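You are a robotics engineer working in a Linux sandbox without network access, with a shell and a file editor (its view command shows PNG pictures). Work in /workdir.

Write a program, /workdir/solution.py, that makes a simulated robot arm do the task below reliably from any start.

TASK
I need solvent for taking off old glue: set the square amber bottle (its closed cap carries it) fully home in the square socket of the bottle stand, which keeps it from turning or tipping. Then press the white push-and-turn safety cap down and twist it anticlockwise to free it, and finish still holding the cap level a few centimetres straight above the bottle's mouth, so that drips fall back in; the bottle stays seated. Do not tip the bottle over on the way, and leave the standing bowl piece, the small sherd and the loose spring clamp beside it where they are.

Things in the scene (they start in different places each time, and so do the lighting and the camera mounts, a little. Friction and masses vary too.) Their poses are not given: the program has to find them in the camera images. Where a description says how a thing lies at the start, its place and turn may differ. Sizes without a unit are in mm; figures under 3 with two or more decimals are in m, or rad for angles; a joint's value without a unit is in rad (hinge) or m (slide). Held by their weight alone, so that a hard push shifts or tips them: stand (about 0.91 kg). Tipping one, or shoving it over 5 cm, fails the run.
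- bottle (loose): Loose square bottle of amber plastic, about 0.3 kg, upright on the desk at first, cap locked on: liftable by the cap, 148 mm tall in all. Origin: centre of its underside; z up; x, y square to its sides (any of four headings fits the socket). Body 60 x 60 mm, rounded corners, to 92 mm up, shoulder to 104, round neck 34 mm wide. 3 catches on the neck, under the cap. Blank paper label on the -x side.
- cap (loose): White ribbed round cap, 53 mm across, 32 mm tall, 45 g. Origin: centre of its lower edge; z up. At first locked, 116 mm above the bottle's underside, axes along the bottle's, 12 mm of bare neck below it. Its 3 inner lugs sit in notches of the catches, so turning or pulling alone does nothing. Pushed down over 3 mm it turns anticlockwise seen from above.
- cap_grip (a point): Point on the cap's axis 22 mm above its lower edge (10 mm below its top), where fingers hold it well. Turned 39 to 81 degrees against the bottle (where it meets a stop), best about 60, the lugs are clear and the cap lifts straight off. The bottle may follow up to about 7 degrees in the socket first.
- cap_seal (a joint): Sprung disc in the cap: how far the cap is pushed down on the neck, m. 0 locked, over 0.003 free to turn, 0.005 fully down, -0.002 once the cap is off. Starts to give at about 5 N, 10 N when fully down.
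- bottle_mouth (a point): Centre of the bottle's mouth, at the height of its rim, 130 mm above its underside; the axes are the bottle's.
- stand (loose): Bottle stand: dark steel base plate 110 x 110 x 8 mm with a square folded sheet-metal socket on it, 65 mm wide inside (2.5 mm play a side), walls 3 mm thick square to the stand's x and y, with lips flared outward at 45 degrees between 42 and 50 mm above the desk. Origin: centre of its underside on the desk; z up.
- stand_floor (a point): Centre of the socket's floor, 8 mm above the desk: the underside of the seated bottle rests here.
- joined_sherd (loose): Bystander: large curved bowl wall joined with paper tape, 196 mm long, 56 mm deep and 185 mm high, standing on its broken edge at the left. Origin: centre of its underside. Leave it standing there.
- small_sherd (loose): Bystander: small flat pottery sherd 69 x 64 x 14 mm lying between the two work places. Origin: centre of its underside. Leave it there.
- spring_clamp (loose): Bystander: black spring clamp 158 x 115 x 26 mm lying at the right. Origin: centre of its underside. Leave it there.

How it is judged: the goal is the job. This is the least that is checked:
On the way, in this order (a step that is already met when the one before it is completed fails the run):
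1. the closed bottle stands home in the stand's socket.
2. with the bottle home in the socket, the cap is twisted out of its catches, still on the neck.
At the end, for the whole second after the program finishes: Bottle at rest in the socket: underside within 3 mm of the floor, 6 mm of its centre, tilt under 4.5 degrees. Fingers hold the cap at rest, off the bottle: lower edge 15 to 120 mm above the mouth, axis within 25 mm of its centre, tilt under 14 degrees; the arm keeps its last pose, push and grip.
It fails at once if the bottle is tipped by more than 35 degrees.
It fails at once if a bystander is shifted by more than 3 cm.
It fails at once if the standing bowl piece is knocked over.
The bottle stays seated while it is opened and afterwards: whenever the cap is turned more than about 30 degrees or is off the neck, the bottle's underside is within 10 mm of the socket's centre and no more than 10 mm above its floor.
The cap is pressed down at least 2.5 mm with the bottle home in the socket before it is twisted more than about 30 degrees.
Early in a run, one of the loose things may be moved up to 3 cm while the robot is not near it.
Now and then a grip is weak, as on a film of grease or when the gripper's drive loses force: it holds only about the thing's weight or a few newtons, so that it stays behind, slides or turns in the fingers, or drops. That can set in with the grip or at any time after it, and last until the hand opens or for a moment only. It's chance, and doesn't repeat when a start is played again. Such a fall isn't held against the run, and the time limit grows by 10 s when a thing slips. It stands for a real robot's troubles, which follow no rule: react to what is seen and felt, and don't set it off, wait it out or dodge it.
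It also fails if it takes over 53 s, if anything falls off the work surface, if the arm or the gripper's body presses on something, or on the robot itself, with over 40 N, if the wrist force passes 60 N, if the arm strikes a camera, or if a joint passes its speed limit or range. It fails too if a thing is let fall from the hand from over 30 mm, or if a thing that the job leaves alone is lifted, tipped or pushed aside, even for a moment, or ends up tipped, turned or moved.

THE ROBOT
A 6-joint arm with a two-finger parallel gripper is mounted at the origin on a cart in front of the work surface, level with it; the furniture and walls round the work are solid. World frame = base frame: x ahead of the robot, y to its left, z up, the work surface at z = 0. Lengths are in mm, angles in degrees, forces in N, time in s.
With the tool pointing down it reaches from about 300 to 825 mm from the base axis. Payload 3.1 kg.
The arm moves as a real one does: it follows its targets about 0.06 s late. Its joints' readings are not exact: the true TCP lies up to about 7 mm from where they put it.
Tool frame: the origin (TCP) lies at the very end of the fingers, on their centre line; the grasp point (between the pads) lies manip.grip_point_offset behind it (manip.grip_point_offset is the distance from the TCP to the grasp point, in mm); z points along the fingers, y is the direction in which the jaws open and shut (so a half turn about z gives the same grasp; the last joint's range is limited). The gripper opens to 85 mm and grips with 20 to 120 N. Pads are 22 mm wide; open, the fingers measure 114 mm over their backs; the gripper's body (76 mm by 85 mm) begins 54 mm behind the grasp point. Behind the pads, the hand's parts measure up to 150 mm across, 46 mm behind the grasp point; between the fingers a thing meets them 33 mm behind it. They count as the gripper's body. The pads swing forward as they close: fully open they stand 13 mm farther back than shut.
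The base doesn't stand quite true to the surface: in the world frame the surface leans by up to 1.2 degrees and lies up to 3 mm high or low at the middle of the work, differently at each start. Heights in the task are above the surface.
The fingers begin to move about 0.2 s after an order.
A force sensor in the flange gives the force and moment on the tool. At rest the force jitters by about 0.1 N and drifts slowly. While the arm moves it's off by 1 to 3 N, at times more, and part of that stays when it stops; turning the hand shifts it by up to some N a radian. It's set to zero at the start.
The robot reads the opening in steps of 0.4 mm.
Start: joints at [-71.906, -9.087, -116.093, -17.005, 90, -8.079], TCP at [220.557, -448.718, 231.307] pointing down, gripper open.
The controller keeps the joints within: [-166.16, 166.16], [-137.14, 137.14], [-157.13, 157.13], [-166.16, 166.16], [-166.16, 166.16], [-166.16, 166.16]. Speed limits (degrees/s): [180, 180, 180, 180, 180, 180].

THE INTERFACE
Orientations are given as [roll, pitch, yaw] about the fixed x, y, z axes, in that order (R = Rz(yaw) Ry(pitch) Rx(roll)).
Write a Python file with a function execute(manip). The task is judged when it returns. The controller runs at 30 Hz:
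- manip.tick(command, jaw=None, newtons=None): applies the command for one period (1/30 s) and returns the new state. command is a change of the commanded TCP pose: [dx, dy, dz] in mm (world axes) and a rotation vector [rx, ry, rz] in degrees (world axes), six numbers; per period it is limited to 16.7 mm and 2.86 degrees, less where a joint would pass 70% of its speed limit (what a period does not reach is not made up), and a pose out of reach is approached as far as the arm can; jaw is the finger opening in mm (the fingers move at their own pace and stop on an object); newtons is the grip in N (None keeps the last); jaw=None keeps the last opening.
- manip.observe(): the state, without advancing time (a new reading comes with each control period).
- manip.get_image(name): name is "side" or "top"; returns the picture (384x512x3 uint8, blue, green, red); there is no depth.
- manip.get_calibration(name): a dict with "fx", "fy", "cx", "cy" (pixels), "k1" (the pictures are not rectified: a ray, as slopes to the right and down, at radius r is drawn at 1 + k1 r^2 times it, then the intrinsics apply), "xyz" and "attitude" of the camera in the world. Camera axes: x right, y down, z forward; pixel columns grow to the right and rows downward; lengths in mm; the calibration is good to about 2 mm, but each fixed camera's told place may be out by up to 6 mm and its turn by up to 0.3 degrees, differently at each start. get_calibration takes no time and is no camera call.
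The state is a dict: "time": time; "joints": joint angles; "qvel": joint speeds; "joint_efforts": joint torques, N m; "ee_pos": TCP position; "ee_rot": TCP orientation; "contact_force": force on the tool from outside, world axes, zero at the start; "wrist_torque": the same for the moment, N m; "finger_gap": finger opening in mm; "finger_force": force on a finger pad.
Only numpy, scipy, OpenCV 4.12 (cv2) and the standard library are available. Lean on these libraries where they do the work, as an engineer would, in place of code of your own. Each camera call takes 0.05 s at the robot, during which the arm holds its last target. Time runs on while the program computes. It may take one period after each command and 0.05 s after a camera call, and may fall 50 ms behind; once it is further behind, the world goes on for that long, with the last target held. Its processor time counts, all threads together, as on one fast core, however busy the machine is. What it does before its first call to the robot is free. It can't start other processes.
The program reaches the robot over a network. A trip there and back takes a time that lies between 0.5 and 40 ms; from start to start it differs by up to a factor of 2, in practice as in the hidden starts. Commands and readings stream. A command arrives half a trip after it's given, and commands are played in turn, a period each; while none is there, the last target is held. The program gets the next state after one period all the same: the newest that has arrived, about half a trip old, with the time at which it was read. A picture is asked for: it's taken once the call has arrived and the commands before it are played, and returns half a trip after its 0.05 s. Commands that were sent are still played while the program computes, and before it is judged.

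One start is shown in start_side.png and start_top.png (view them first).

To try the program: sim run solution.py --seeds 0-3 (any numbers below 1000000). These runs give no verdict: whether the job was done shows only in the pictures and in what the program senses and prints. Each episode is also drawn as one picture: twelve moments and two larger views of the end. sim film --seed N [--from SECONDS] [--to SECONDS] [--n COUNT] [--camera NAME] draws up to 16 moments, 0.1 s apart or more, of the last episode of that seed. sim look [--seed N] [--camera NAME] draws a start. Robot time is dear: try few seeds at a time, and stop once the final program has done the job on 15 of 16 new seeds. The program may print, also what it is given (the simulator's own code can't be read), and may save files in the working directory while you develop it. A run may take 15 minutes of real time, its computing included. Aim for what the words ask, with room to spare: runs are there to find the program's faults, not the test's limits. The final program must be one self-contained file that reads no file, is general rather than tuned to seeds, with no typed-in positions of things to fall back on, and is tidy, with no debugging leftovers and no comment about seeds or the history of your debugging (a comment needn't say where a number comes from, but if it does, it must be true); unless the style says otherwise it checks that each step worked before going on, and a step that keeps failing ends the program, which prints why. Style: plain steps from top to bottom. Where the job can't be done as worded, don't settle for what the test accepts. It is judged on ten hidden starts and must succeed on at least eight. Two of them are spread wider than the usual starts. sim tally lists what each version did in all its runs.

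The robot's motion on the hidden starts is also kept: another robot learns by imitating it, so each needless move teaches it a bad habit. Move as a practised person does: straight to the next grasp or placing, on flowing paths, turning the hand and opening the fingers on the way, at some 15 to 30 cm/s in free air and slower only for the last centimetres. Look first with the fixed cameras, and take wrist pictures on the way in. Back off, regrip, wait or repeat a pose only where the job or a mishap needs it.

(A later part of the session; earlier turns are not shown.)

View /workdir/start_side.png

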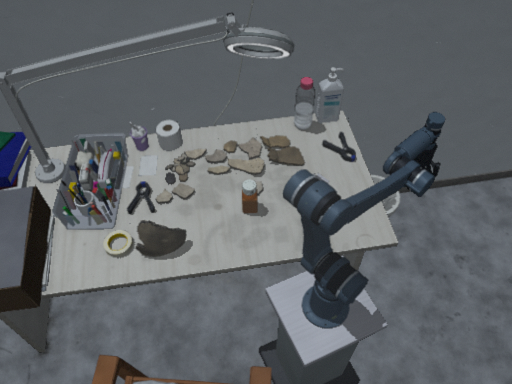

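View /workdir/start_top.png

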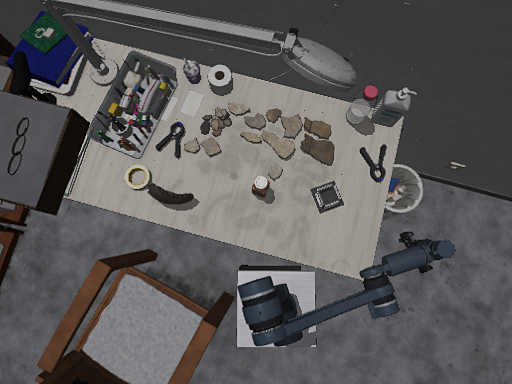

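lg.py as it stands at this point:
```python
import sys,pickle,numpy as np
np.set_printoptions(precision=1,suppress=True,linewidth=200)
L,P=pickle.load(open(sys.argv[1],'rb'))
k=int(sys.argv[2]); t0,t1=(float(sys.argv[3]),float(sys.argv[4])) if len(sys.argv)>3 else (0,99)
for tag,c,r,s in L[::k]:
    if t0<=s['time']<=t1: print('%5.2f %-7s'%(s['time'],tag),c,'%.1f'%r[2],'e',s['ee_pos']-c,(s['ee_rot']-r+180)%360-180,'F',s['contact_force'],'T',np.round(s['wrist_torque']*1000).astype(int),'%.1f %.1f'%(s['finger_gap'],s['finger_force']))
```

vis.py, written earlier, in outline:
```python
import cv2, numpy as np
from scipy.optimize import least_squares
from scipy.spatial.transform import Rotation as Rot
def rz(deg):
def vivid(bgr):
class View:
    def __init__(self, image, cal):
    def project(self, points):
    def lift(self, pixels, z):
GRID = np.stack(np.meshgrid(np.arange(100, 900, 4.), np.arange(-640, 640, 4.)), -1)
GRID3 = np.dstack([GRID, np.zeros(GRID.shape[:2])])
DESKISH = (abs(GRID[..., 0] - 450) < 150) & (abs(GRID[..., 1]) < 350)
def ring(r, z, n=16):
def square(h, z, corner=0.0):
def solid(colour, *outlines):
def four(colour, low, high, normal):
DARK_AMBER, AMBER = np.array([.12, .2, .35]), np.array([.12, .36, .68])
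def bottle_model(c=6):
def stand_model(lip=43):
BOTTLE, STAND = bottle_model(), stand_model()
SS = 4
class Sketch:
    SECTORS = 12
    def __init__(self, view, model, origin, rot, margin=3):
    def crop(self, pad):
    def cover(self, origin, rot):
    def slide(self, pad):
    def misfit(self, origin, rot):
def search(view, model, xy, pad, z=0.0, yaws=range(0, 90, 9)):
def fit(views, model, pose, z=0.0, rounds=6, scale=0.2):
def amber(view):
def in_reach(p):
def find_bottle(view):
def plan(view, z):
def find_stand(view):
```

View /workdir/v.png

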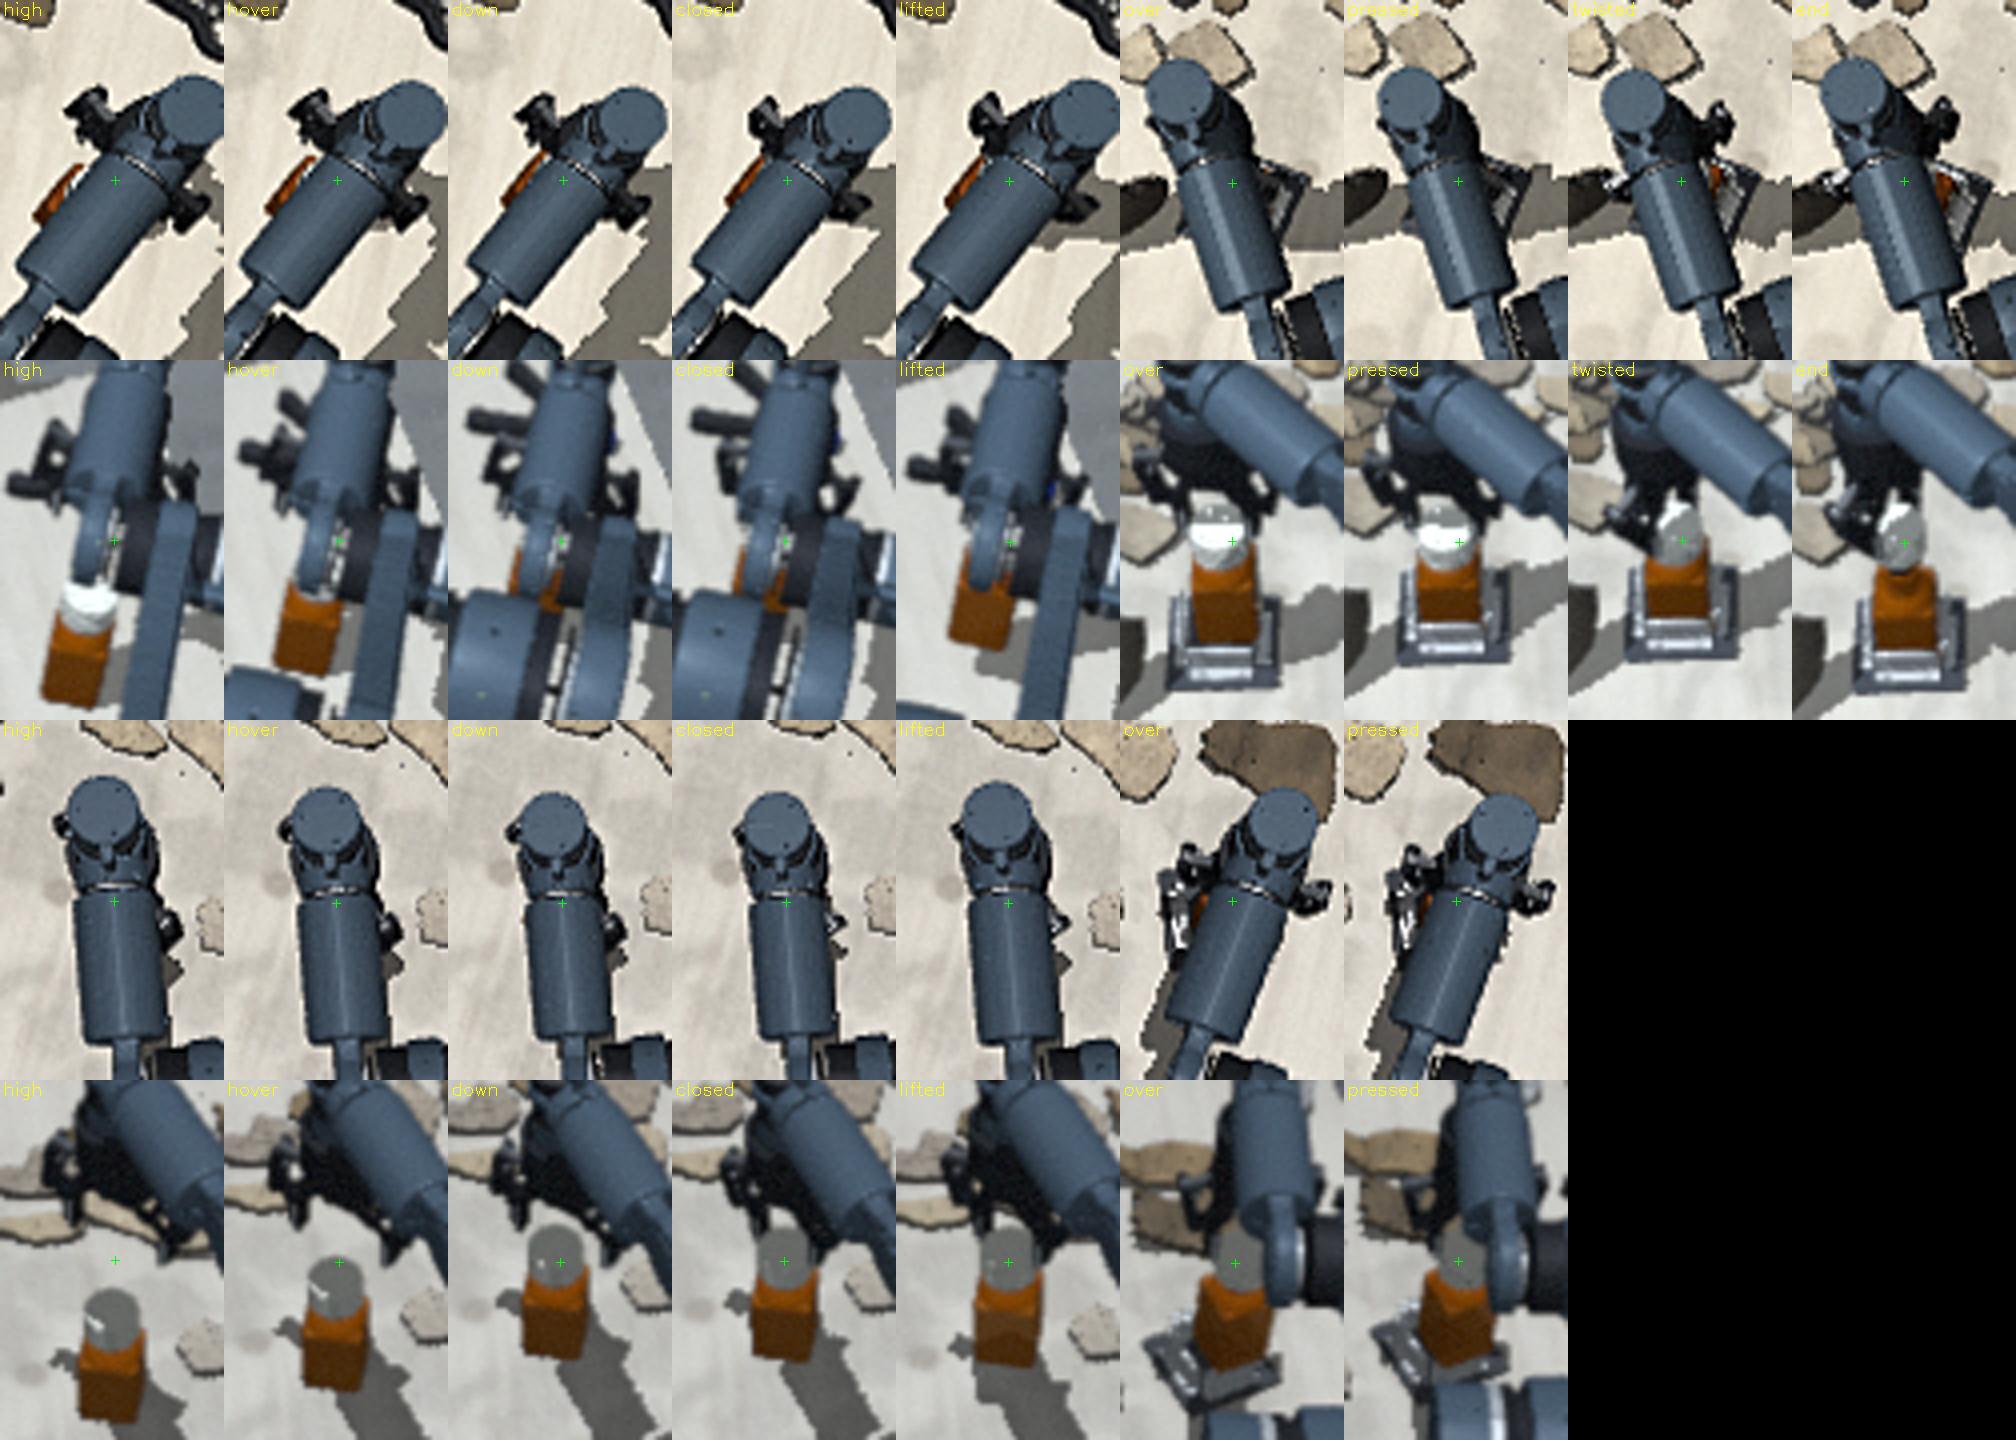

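```bash
cd /workdir; python3 lg.py data/ex_486* 2 5.4 7.2;  python3 lg.py data/ex_486* 2 9.8 14; cat > t2.py <<'E'
import sys,pickle,glob
from vis import *
np.set_printoptions(precision=1,suppress=True,linewidth=200)
r=[]
for f in sorted(glob.glob('data/ex_*')):
    L,P=pickle.load(open(f,'rb'))
    for tag,n,im,c,s in P:
        if tag not in('start','hover','over'): continue
        v=View(im,c); R=Rot.from_euler('xyz',s['ee_rot'],degrees=True).as_matrix()
        q=v.project(s['ee_pos']-R[:,2]*300); c0=np.round(q).astype(int)-[25,25]
        t=cv2.resize(np.clip(im[c0[1]:c0[1]+50,c0[0]:c0[0]+50]*1.6,0,255).astype(np.uint8),None,fx=9,fy=9,interpolation=cv2.INTER_CUBIC)
        for h in (200,250,300,350,400):
            cv2.drawMarker(t,((v.project(s['ee_pos']-R[:,2]*h)-c0+.5)*9).astype(int).tolist(),(0,255,0) if h!=300 else (0,0,255),0,8)
        r.append(t)
cv2.imwrite('v.png',np.vstack([np.hstack(r[i:i+4]) for i in range(0,12,4)]))
E
python3 t2.py
```

View /workdir/v.png

```text
 5.52 down    [486.9 110.2 119. ] -50.0 e [-2.3 -3.   4.4] [-0.3 -0.7 -0.2] F [-0.5  0.5 -1.2] T [11 36  9] 85.6 0.0
 5.58 down    [486.9 110.2 119. ] -50.0 e [-2.2 -3.   4.5] [-0.3 -0.7 -0.2] F [-0.2  0.3 -0.9] T [21 10  3] 85.6 0.0
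 5.65 down    [486.9 110.2 119. ] -50.0 e [-2.3 -3.   4.4] [-0.3 -0.7 -0.2] F [-0.1  0.2 -1.2] T [30 16  7] 85.6 0.0
 5.72 down    [486.9 110.2 119. ] -50.0 e [-2.2 -3.   4.5] [-0.3 -0.7 -0.2] F [-0.1  0.3 -0.7] T [20 16  3] 81.9 0.0
 5.78 down    [486.9 110.2 119. ] -50.0 e [-2.3 -3.   4.4] [-0.3 -0.7 -0.2] F [ 0.1 -0.  -0.9] T [ 8 24  1] 73.3 0.0
 5.85 down    [486.9 110.2 119. ] -50.0 e [-2.2 -2.9  4.4] [-0.3 -0.7 -0.2] F [ 1.4 -0.1 -0.5] T [ 206 -331  -20] 63.9 1.1
 5.92 down    [486.9 110.2 119. ] -50.0 e [-2.1 -2.9  4.7] [-0.3 -0.8 -0.2] F [-0.9  0.1 -0.8] T [-16  13   0] 54.1 0.0
 5.98 down    [486.9 110.2 119. ] -50.0 e [-1.8 -3.1  5.2] [-0.2 -0.8 -0.3] F [-0.7  0.1  2.6] T [-59 184   7] 50.5 61.9
 6.05 down    [486.9 110.2 119. ] -50.0 e [-1.9 -3.1  4.9] [-0.2 -0.8 -0.3] F [-0.6  0.7  4.3] T [112  37  -2] 50.5 62.6
 6.12 down    [486.9 110.2 119. ] -50.0 e [-1.9 -3.1  4.8] [-0.2 -0.8 -0.3] F [-0.4  0.9  4.1] T [92 65  6] 50.5 62.6
 6.18 down    [486.9 110.2 119. ] -50.0 e [-1.9 -3.1  4.9] [-0.2 -0.8 -0.3] F [-0.5  0.7  4.5] T [ 37 115  -4] 50.5 62.6
 6.25 down    [486.9 110.2 119. ] -50.0 e [-1.9 -3.1  5. ] [-0.2 -0.8 -0.3] F [-1.3  0.3  5. ] T [-11 198   1] 50.5 62.6
 6.32 down    [486.9 110.2 119. ] -50.0 e [-1.9 -3.1  4.9] [-0.2 -0.8 -0.3] F [-0.7  0.7  4.6] T [ 36 106   1] 50.5 62.6
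 6.38 down    [486.9 110.2 119. ] -50.0 e [-1.9 -3.1  4.9] [-0.2 -0.8 -0.3] F [-0.3  0.7  4.5] T [38 62  8] 50.5 62.6
 6.45 down    [486.9 110.2 119. ] -50.0 e [-1.9 -3.1  4.9] [-0.2 -0.8 -0.3] F [-0.7  0.6  4.8] T [30 68 13] 50.5 62.6
 6.62 closed  [486.9 110.2 119.2] -50.0 e [-1.9 -3.1  4.7] [-0.2 -0.8 -0.3] F [-0.6  0.9  5.1] T [ 21 105  -3] 50.5 62.6
 6.68 closed  [486.9 110.2 120.7] -50.0 e [-1.9 -3.1  3.2] [-0.2 -0.8 -0.3] F [-0.9  0.9  5.1] T [  2 129  13] 50.5 62.6
 6.75 closed  [486.9 110.2 123.8] -50.0 e [-2.8 -3.3  0. ] [-0.4 -0.7 -0.3] F [1.5 1.1 4.9] T [ 106 -267  -18] 50.5 62.6
 6.82 closed  [486.9 110.2 128.1] -50.0 e [-5.1 -3.5 -3.9] [-0.7 -0.4 -0.3] F [-0.5 -0.1 -2.7] T [  99 -128  -23] 50.5 62.5
 6.88 closed  [486.9 110.2 133.6] -50.0 e [-7.  -4.  -7.2] [-1.1 -0.3 -0.3] F [-1.5 -0.3 -7.4] T [-36 172  13] 50.5 62.9
 6.95 closed  [486.9 110.2 140.1] -50.0 e [-5.9 -3.7 -6.4] [-0.9 -0.4 -0.3] F [-0.8  0.2 -5.7] T [ 46 -20  -4] 50.5 63.0
 7.02 closed  [486.9 110.2 147.1] -50.0 e [-4.8 -3.7 -5.3] [-0.7 -0.5 -0.3] F [ 0.5 -1.2 -3.9] T [ -21 -107  -15] 50.5 63.0
 7.08 closed  [486.9 110.2 154.5] -50.0 e [-4.8 -3.7 -5.6] [-0.8 -0.5 -0.3] F [-0.1 -0.4 -4.7] T [24  7  1] 50.5 63.0
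 7.15 closed  [486.9 110.2 161.9] -50.0 e [-4.8 -3.7 -5.7] [-0.8 -0.5 -0.3] F [ 0.7  0.2 -6.4] T [ -8 -25   7] 50.5 63.0
 9.85 lifted  [ 476.2 -113.7  180. ] -16.7 e [-3.4 -2.8  5.6] [-0.4 -0.8 -0.6] F [-1.8 -0.1 -4.6] T [-27  17  -6] 50.5 63.0
 9.92 lifted  [ 476.2 -113.9  180. ] -16.7 e [-3.4 -4.2  5.2] [-0.3 -0.7 -0.5] F [-1.9  0.2 -4.4] T [-21  15 -15] 50.5 63.0
 9.98 lifted  [ 476.2 -113.9  180. ] -16.7 e [-3.3 -4.9  4.9] [-0.3 -0.7 -0.5] F [-2.  -0.1 -4.2] T [-21  22   4] 50.5 63.0
10.05 lifted  [ 476.2 -113.9  180. ] -16.7 e [-3.1 -4.8  4.7] [-0.3 -0.7 -0.5] F [-1.9  1.  -4.3] T [62  4 -6] 50.5 63.0
10.22 over    [ 476.2 -113.9  179.2] -16.7 e [-2.9 -4.9  5.3] [-0.3 -0.7 -0.5] F [-1.9  0.5 -4. ] T [20 46  0] 50.5 63.0
10.29 over    [ 476.2 -113.9  177.6] -16.7 e [-2.1 -5.2  6.8] [-0.3 -0.9 -0.5] F [-1.8 -0.3 -4. ] T [ 36  36 -10] 50.5 62.9
10.36 over    [ 476.2 -113.9  176. ] -16.7 e [-1.  -5.3  8.2] [-0.3 -1.  -0.4] F [-2.4 -0.1 -4.7] T [35 11  4] 50.5 63.0
10.43 over    [ 476.2 -113.9  174.4] -16.7 e [ 0.1 -5.3  9.6] [-0.4 -1.2 -0.4] F [-2.7  0.1 -4.4] T [ -3   3 -11] 50.5 62.9
10.49 over    [ 476.2 -113.9  172.8] -16.7 e [-0.1 -4.9  9.2] [-0.3 -1.1 -0.4] F [-3.   0.2 -3.5] T [  9 -38 -11] 50.5 63.0
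10.56 over    [ 476.2 -113.9  171.2] -16.7 e [-0.8 -4.3  7.9] [-0.3 -1.  -0.3] F [-2.   1.  -4.7] T [ 49  81 -17] 50.5 63.0
10.62 over    [ 476.2 -113.9  169.6] -16.7 e [-1.2 -3.9  7.2] [-0.3 -0.9 -0.3] F [-1.7 -0.2 -5.4] T [11 16 -3] 50.5 63.0
10.69 over    [ 476.2 -113.9  168. ] -16.7 e [-1.5 -3.7  6.8] [-0.3 -0.9 -0.3] F [-1.6 -0.1 -4.7] T [14 30 -8] 50.5 63.0
10.76 over    [ 476.2 -113.9  166.4] -16.7 e [-1.7 -3.5  6.4] [-0.3 -0.8 -0.3] F [-1.6  0.2 -5.2] T [12 22  1] 50.5 63.0
10.82 over    [ 476.2 -113.9  165.3] -16.7 e [-1.2 -3.6  6.7] [-0.3 -0.9 -0.3] F [-2.   0.6 -0.2] T [64 28 -8] 50.5 63.3
10.89 over    [ 476.2 -113.9  164.8] -16.7 e [-0.9 -3.6  7. ] [-0.3 -1.  -0.3] F [-1.8  0.5  2.5] T [ 83  57 -14] 50.5 63.5
10.96 over    [ 476.2 -113.9  164.3] -16.7 e [-0.6 -3.5  7.4] [-0.3 -1.1 -0.2] F [-1.9  0.6  4.6] T [ 56  39 -15] 50.5 63.7
11.03 over    [ 476.2 -113.9  163.8] -16.7 e [-0.8 -3.3  7.2] [-0.3 -1.1 -0.2] F [-1.5  0.1  5. ] T [-23  40 -12] 50.5 63.8
11.09 over    [ 476.2 -113.9  163.3] -16.7 e [-0.9 -3.3  7. ] [-0.3 -1.1 -0.2] F [-1.4  0.   5.2] T [-37  10 -16] 50.5 63.9
11.16 over    [ 476.2 -113.9  162.8] -16.7 e [-0.7 -3.4  7.2] [-0.3 -1.1 -0.2] F [-1.3  0.1  5.7] T [-17  23 -26] 50.5 63.9
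11.22 over    [ 476.2 -113.9  162.3] -16.7 e [-0.7 -3.4  7.3] [-0.3 -1.1 -0.2] F [-1.5  0.1  6.4] T [ 4 30 -9] 50.5 63.9
11.29 over    [ 476.2 -113.9  161.8] -16.7 e [-0.6 -3.4  7.5] [-0.3 -1.1 -0.2] F [-1.8  0.2  6.1] T [20 48 -4] 50.5 64.0
11.36 over    [ 476.2 -113.9  161.3] -16.7 e [-0.5 -3.4  7.6] [-0.3 -1.1 -0.2] F [-1.6  0.4  6.6] T [ 18  58 -29] 50.5 64.0
11.43 over    [ 476.2 -113.9  160.8] -16.7 e [-0.4 -3.5  7.7] [-0.4 -1.2 -0.2] F [-1.7  0.3  6.7] T [40 52 -1] 50.5 64.0
11.49 over    [ 476.2 -113.9  160.3] -16.7 e [-0.4 -3.5  7.8] [-0.4 -1.2 -0.2] F [-2.   0.4  6.9] T [ 54  59 -24] 50.5 64.0
11.56 over    [ 476.2 -113.9  159.8] -16.7 e [-0.3 -3.5  8. ] [-0.4 -1.2 -0.2] F [-1.8  0.5  7.3] T [ 59  62 -23] 50.5 64.1
11.62 over    [ 476.2 -113.9  159.3] -16.7 e [-0.2 -3.5  8.1] [-0.4 -1.2 -0.2] F [-1.8  0.8  7.7] T [ 22  65 -12] 50.5 64.1
11.69 over    [ 476.2 -113.9  158.8] -16.7 e [-0.1 -3.5  8.2] [-0.4 -1.2 -0.2] F [-1.8  0.7  8.1] T [ 43  75 -24] 50.5 64.1
11.76 over    [ 476.2 -113.9  158.3] -16.7 e [ 0.  -3.5  8.4] [-0.4 -1.2 -0.2] F [-1.8  0.4  8.4] T [ 33  79 -32] 50.5 64.2
11.82 over    [ 476.2 -113.9  157.8] -16.7 e [ 0.2 -3.5  8.7] [-0.4 -1.3 -0.2] F [-1.9  0.3  9.7] T [ 41  96 -17] 50.5 64.3
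11.89 over    [ 476.2 -113.9  157.3] -16.7 e [ 0.5 -3.5  9.2] [-0.4 -1.4 -0.2] F [-1.4  0.5 10.8] T [ 32  88 -20] 50.5 64.4
11.96 over    [ 476.2 -113.9  156.8] -16.7 e [ 0.9 -3.4  9.6] [-0.4 -1.4 -0.2] F [-1.3  0.9 11.9] T [  5  93 -27] 50.5 64.5
12.03 over    [ 476.2 -113.9  156.3] -16.7 e [ 1.2 -3.4 10.1] [-0.4 -1.5 -0.1] F [-1.6  0.4 13.3] T [  6 103 -22] 50.5 64.6
12.09 over    [ 476.2 -113.9  156.1] -16.7 e [ 1.4 -3.5 10.3] [-0.4 -1.6 -0.1] F [-1.3  0.5 14.4] T [ 30 104 -22] 50.5 64.7
12.16 over    [ 476.2 -113.9  156.1] -16.7 e [ 1.5 -3.4 10.3] [-0.4 -1.6 -0.1] F [-1.4  0.4 14.1] T [ -5 132 -38] 50.5 64.7
12.22 over    [ 476.2 -113.9  156.1] -16.7 e [ 1.5 -3.4 10.2] [-0.4 -1.6 -0.1] F [-1.5  0.6 14.3] T [ -8 131 -15] 50.5 64.7
12.29 over    [ 476.2 -113.9  156.1] -16.7 e [ 1.5 -3.4 10.3] [-0.4 -1.6 -0.1] F [-1.3  0.6 14.1] T [ -9 124 -27] 50.5 64.7
```

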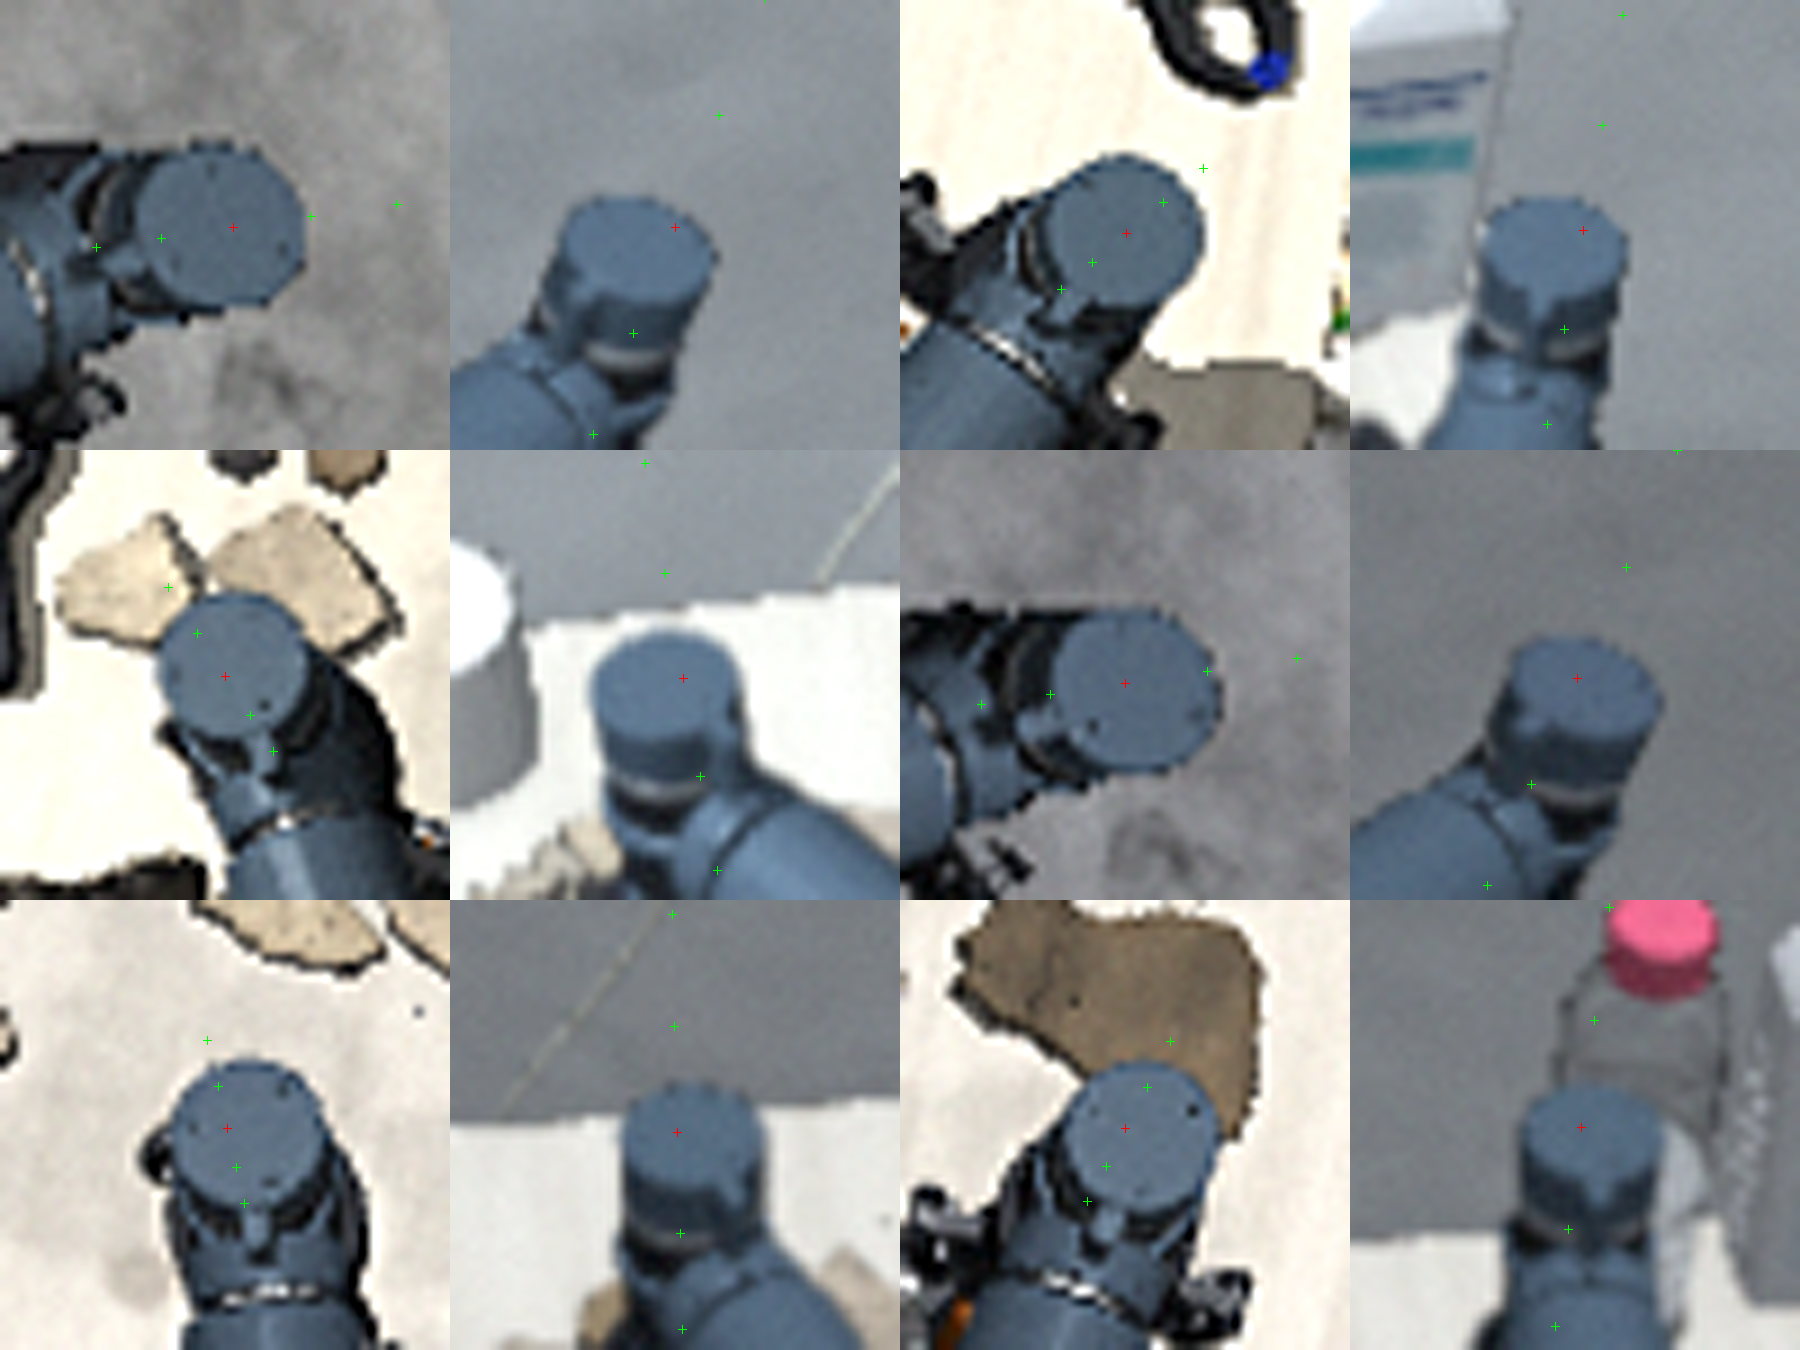

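```bash
cd /workdir; cat > t3.py <<'E'
import sys,pickle,glob
from vis import *
np.set_printoptions(precision=1,suppress=True,linewidth=200)
def wrist(r): return solid([.22,.18,.14],ring(r,-28,24),ring(r,0,24))+solid([.55,.43,.33],ring(r,0,24))
r=[]
for f in sorted(glob.glob('data/ex_*')):
    L,P=pickle.load(open(f,'rb'))
    for tag,n,im,c,s in P:
        v=View(im,c); R=Rot.from_euler('xyz',s['ee_rot'],degrees=True).as_matrix()
        w=s['ee_pos']-R[:,2]*297
        out=[]
        for rad in (23,24,25,26,27):
            p,sc=search(v,wrist(rad),w,6,w[2],[0]); p,c=fit([v],wrist(rad),p,w[2]); out.append(round(c,3).item())
            if rad==25: d=p[:2]-w[:2]; s25=sc
        txt=''
        if n=='top' and tag=='start':
            (b,_),_,_=find_bottle(v); (st,_),_,_=find_stand(v); txt='b %s s %s'%(b,st)
        if n=='side' and tag!='start':
            if tag in('high','hover','down','closed'): z=0; xy=b; z0=s['ee_pos'][2]
            else: z=max(s['ee_pos'][2]-z0-4,8); xy=s['ee_pos']
            p,sc=search(v,BOTTLE,xy,6,z); p,c=fit([v],BOTTLE,p,z,9); txt='bottle %s %.2f rel %s yawrel %.1f'%(p,sc,p[:2]-s['ee_pos'][:2],(p[2]-s['ee_rot'][2])%90)
            if tag in ('high','closed','over','pressed'): r.append(overlay(v,BOTTLE,np.r_[p[:2],z],rz(p[2]),9,26))
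            if tag in('high','over'):
                p,sc=search(v,STAND,st,6); p,c=fit([v],STAND,p); txt+=' stand %s %.2f'%(p,sc)
        print(tag,n,d,round(s25,2),out,txt)
cv2.imwrite('v.png',np.vstack([np.hstack(r[i:i+4]) for i in range(0,8,4)]))
E
python3 t3.py
```

View /workdir/v.png

```text
start top [0.3 2.4] 0.44 [0.186, 0.145, 0.121, 0.113, 0.119] b [ 399.5 -251.5   49.5] s [504.5 238.2  66.8]
start side [-4.3 20.9] 0.62 [0.156, 0.147, 0.13, 0.126, 0.134] 
high top [ 1.9 -1.1] 0.56 [0.19, 0.2, 0.18, 0.167, 0.189] 
high side [-3.7 14.3] 0.58 [0.168, 0.17, 0.15, 0.147, 0.148] bottle [ 400.1 -239.    50.1] 0.69 rel [ 1.9 15.1] yawrel 10.3 stand [523.7 256.1  66.1] 0.76
hover top [ 2.4 -1.7] 0.57 [0.186, 0.181, 0.199, 0.176, 0.197] 
hover side [-6.2 15.1] 0.61 [0.174, 0.175, 0.171, 0.173, 0.173] bottle [ 402.1 -243.2   46. ] 0.57 rel [ 3.3 11.5] yawrel 6.2
down top [ 2.8 -1.9] 0.52 [0.181, 0.181, 0.192, 0.159, 0.192] 
down side [-3.5 14.9] 0.58 [0.206, 0.193, 0.178, 0.141, 0.15] bottle [ 384.5 -224.    34. ] 0.39 rel [-13.8  30.2] yawrel 84.1
closed top [ 2.7 -1.9] 0.52 [0.195, 0.18, 0.184, 0.163, 0.187] 
closed side [-3.4 15.3] 0.59 [0.188, 0.195, 0.194, 0.151, 0.154] bottle [ 384.2 -223.4   34.9] 0.38 rel [-14.3  31. ] yawrel 85.0
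lifted top [ 2.  -1.2] 0.56 [0.192, 0.182, 0.177, 0.161, 0.187] 
lifted side [-6.7 16.1] 0.59 [0.153, 0.155, 0.165, 0.13, 0.142] bottle [ 404.8 -243.5   48.4] 0.44 rel [ 6.9 10.4] yawrel 8.6
over top [ 5.8 -1.2] 0.38 [0.284, 0.236, 0.222, 0.209, 0.237] 
over side [2.6 6.1] 0.62 [0.205, 0.173, 0.159, 0.139, 0.172] bottle [507.9 248.   68. ] 0.59 rel [ 5.4 11.7] yawrel 10.7 stand [524.4 255.4  65.4] 0.55
pressed top [ 5.7 -1. ] 0.37 [0.274, 0.46, 0.258, 0.291, 0.305] 
pressed side [5.4 6.2] 0.58 [0.184, 0.145, 0.124, 0.124, 0.141] bottle [488.3 252.4  31.9] 0.47 rel [-19.3  15.6] yawrel 64.8
twisted top [ 5.7 -0.8] 0.39 [0.23, 0.279, 0.247, 0.246, 0.28] 
twisted side [4.9 6.2] 0.56 [0.186, 0.153, 0.125, 0.12, 0.137] bottle [514.5 247.6  65.5] 0.43 rel [6.9 5.4] yawrel 34.0
eased top [ 5.7 -1.1] 0.41 [0.253, 0.264, 0.27, 0.242, 0.298] 
eased side [4.8 5.9] 0.56 [0.177, 0.147, 0.14, 0.13, 0.153] bottle [510.8 247.7  65. ] 0.46 rel [6.7 4.6] yawrel 33.0
end top [ 5.1 -1.3] 0.44 [0.242, 0.25, 0.235, 0.214, 0.225] 
end side [3.7 6. ] 0.61 [0.195, 0.17, 0.147, 0.136, 0.172] bottle [508.4 250.5  70.4] 0.52 rel [3.4 6.7] yawrel 38.2
start top [-5.   2.9] 0.39 [0.209, 0.199, 0.189, 0.185, 0.162] b [486.9 110.2  61.5] s [ 476.2 -113.9    4.8]
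start side [-6.2  3. ] 0.62 [0.14, 0.133, 0.127, 0.107, 0.12] 
high top [ 0.5 -6.5] 0.43 [0.327, 0.338, 0.201, 0.172, 0.202] 
high side [-7.5 -4.7] 0.55 [0.213, 0.168, 0.166, 0.157, 0.155] bottle [488.7 110.3  61.7] 0.76 rel [4.3 3.1] yawrel 21.9 stand [ 500.3 -136.1    3.6] 0.27
hover top [-5.8  1.2] 0.4 [0.312, 0.302, 0.321, 0.196, 0.226] 
hover side [-9.4 -2.7] 0.56 [0.265, 0.227, 0.204, 0.17, 0.179] bottle [488.7 110.1  62. ] 0.75 rel [3.3 2.8] yawrel 22.3
down top [ 1.2 -6.6] 0.42 [0.305, 0.324, 0.255, 0.218, 0.227] 
down side [ 0.5 -5.8] 0.59 [0.188, 0.149, 0.14, 0.137, 0.155] bottle [488.3 110.5  61.7] 0.64 rel [3.6 3.3] yawrel 21.9
closed top [-3.7 -1.1] 0.44 [0.298, 0.268, 0.299, 0.201, 0.228] 
closed side [ 0.2 -5.7] 0.58 [0.194, 0.176, 0.141, 0.126, 0.159] bottle [484.8 107.   63.1] 0.57 rel [-0.2 -0.1] yawrel 23.4
lifted top [ 0.3 -6.6] 0.42 [0.29, 0.239, 0.162, 0.153, 0.203] 
lifted side [-8.9 -2.9] 0.54 [0.244, 0.229, 0.204, 0.204, 0.185] bottle [486.2 105.2  62. ] 0.59 rel [ 1.9 -1.5] yawrel 22.3
over top [-1.2 -5.9] 0.33 [0.358, 0.289, 0.256, 0.243, 0.265] 
over side [-6.6 -1.9] 0.59 [0.137, 0.121, 0.124, 0.131, 0.148] bottle [ 471.5 -124.3   78.4] 0.55 rel [-1.7 -5.6] yawrel 5.6 stand [ 498.4 -123.7    7.8] 0.53
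pressed top [-1.5 -6.4] 0.33 [0.377, 0.279, 0.243, 0.216, 0.23] 
pressed side [-8.7 -0.3] 0.63 [0.158, 0.152, 0.149, 0.155, 0.151] bottle [ 476.4 -124.1   79. ] 0.53 rel [-1.3 -6.8] yawrel 5.8
```

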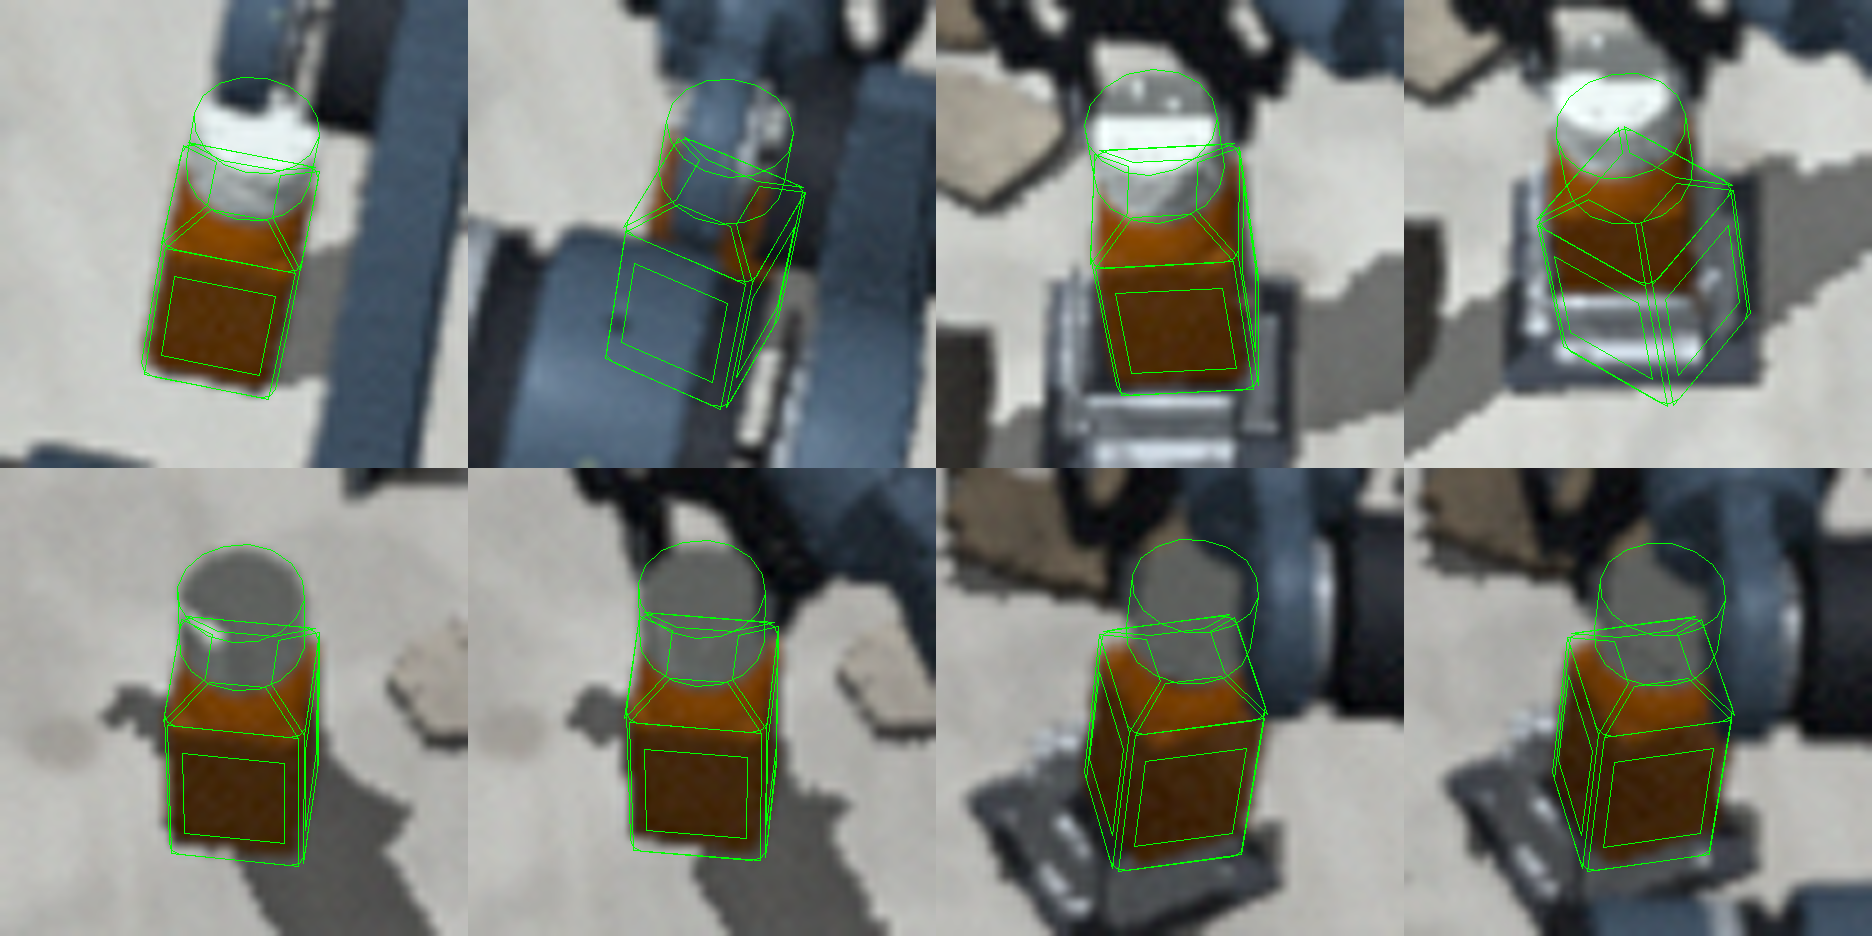

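```bash
cd /workdir; cat > t4.py <<'E'
import sys,pickle,glob
from vis import *
np.set_printoptions(precision=1,suppress=True,linewidth=200)
r=[]
for f in sorted(glob.glob('data/ex_*')):
    L,P=pickle.load(open(f,'rb'))
    for tag,n,im,c,s in P:
        v=View(im,c)
        if n=='top' and tag=='start': (st,_),_,_=find_stand(v)
        if tag in('start','high','lifted','over'):
            p,sc=search(v,STAND,st,10); p,c=fit([v],STAND,p); print(tag,n,p,round(sc,2),round(c,2))
            r.append(overlay(v,STAND if tag!='over' else [],np.r_[p[:2],0],rz(p[2]),8,30))
cv2.imwrite('v.png',np.vstack([np.hstack(r[i:i+4]) for i in range(0,16,4)]))
E
python3 t4.py
```

View /workdir/v.png

```text
start top [504.5 238.2  66.7] 0.77 0.4
start side [508.6 246.3  65.9] 0.75 0.25
high top [519.4 248.6  66.5] 0.75 0.42
high side [523.7 256.1  66.1] 0.76 0.25
lifted top [519.5 248.7  66.6] 0.75 0.42
lifted side [523.7 256.1  66. ] 0.76 0.26
over top [520.4 248.8  64.7] 0.44 0.38
over side [524.4 255.4  65.4] 0.55 0.33
start top [ 476.2 -113.8    4.8] 0.77 0.31
start side [ 502.2 -131.2   35.2] 0.43 0.35
high top [ 497.2 -121.9    4.6] 0.78 0.31
high side [ 505.7 -166.4    6.3] 0.33 0.28
lifted top [ 497.2 -121.9    4.6] 0.77 0.31
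lifted side [ 506.2 -171.4    6.9] 0.36 0.27
over top [ 521.2 -156.5   53.6] 0.44 0.46
over side [ 498.4 -123.7    7.8] 0.53 0.39
```

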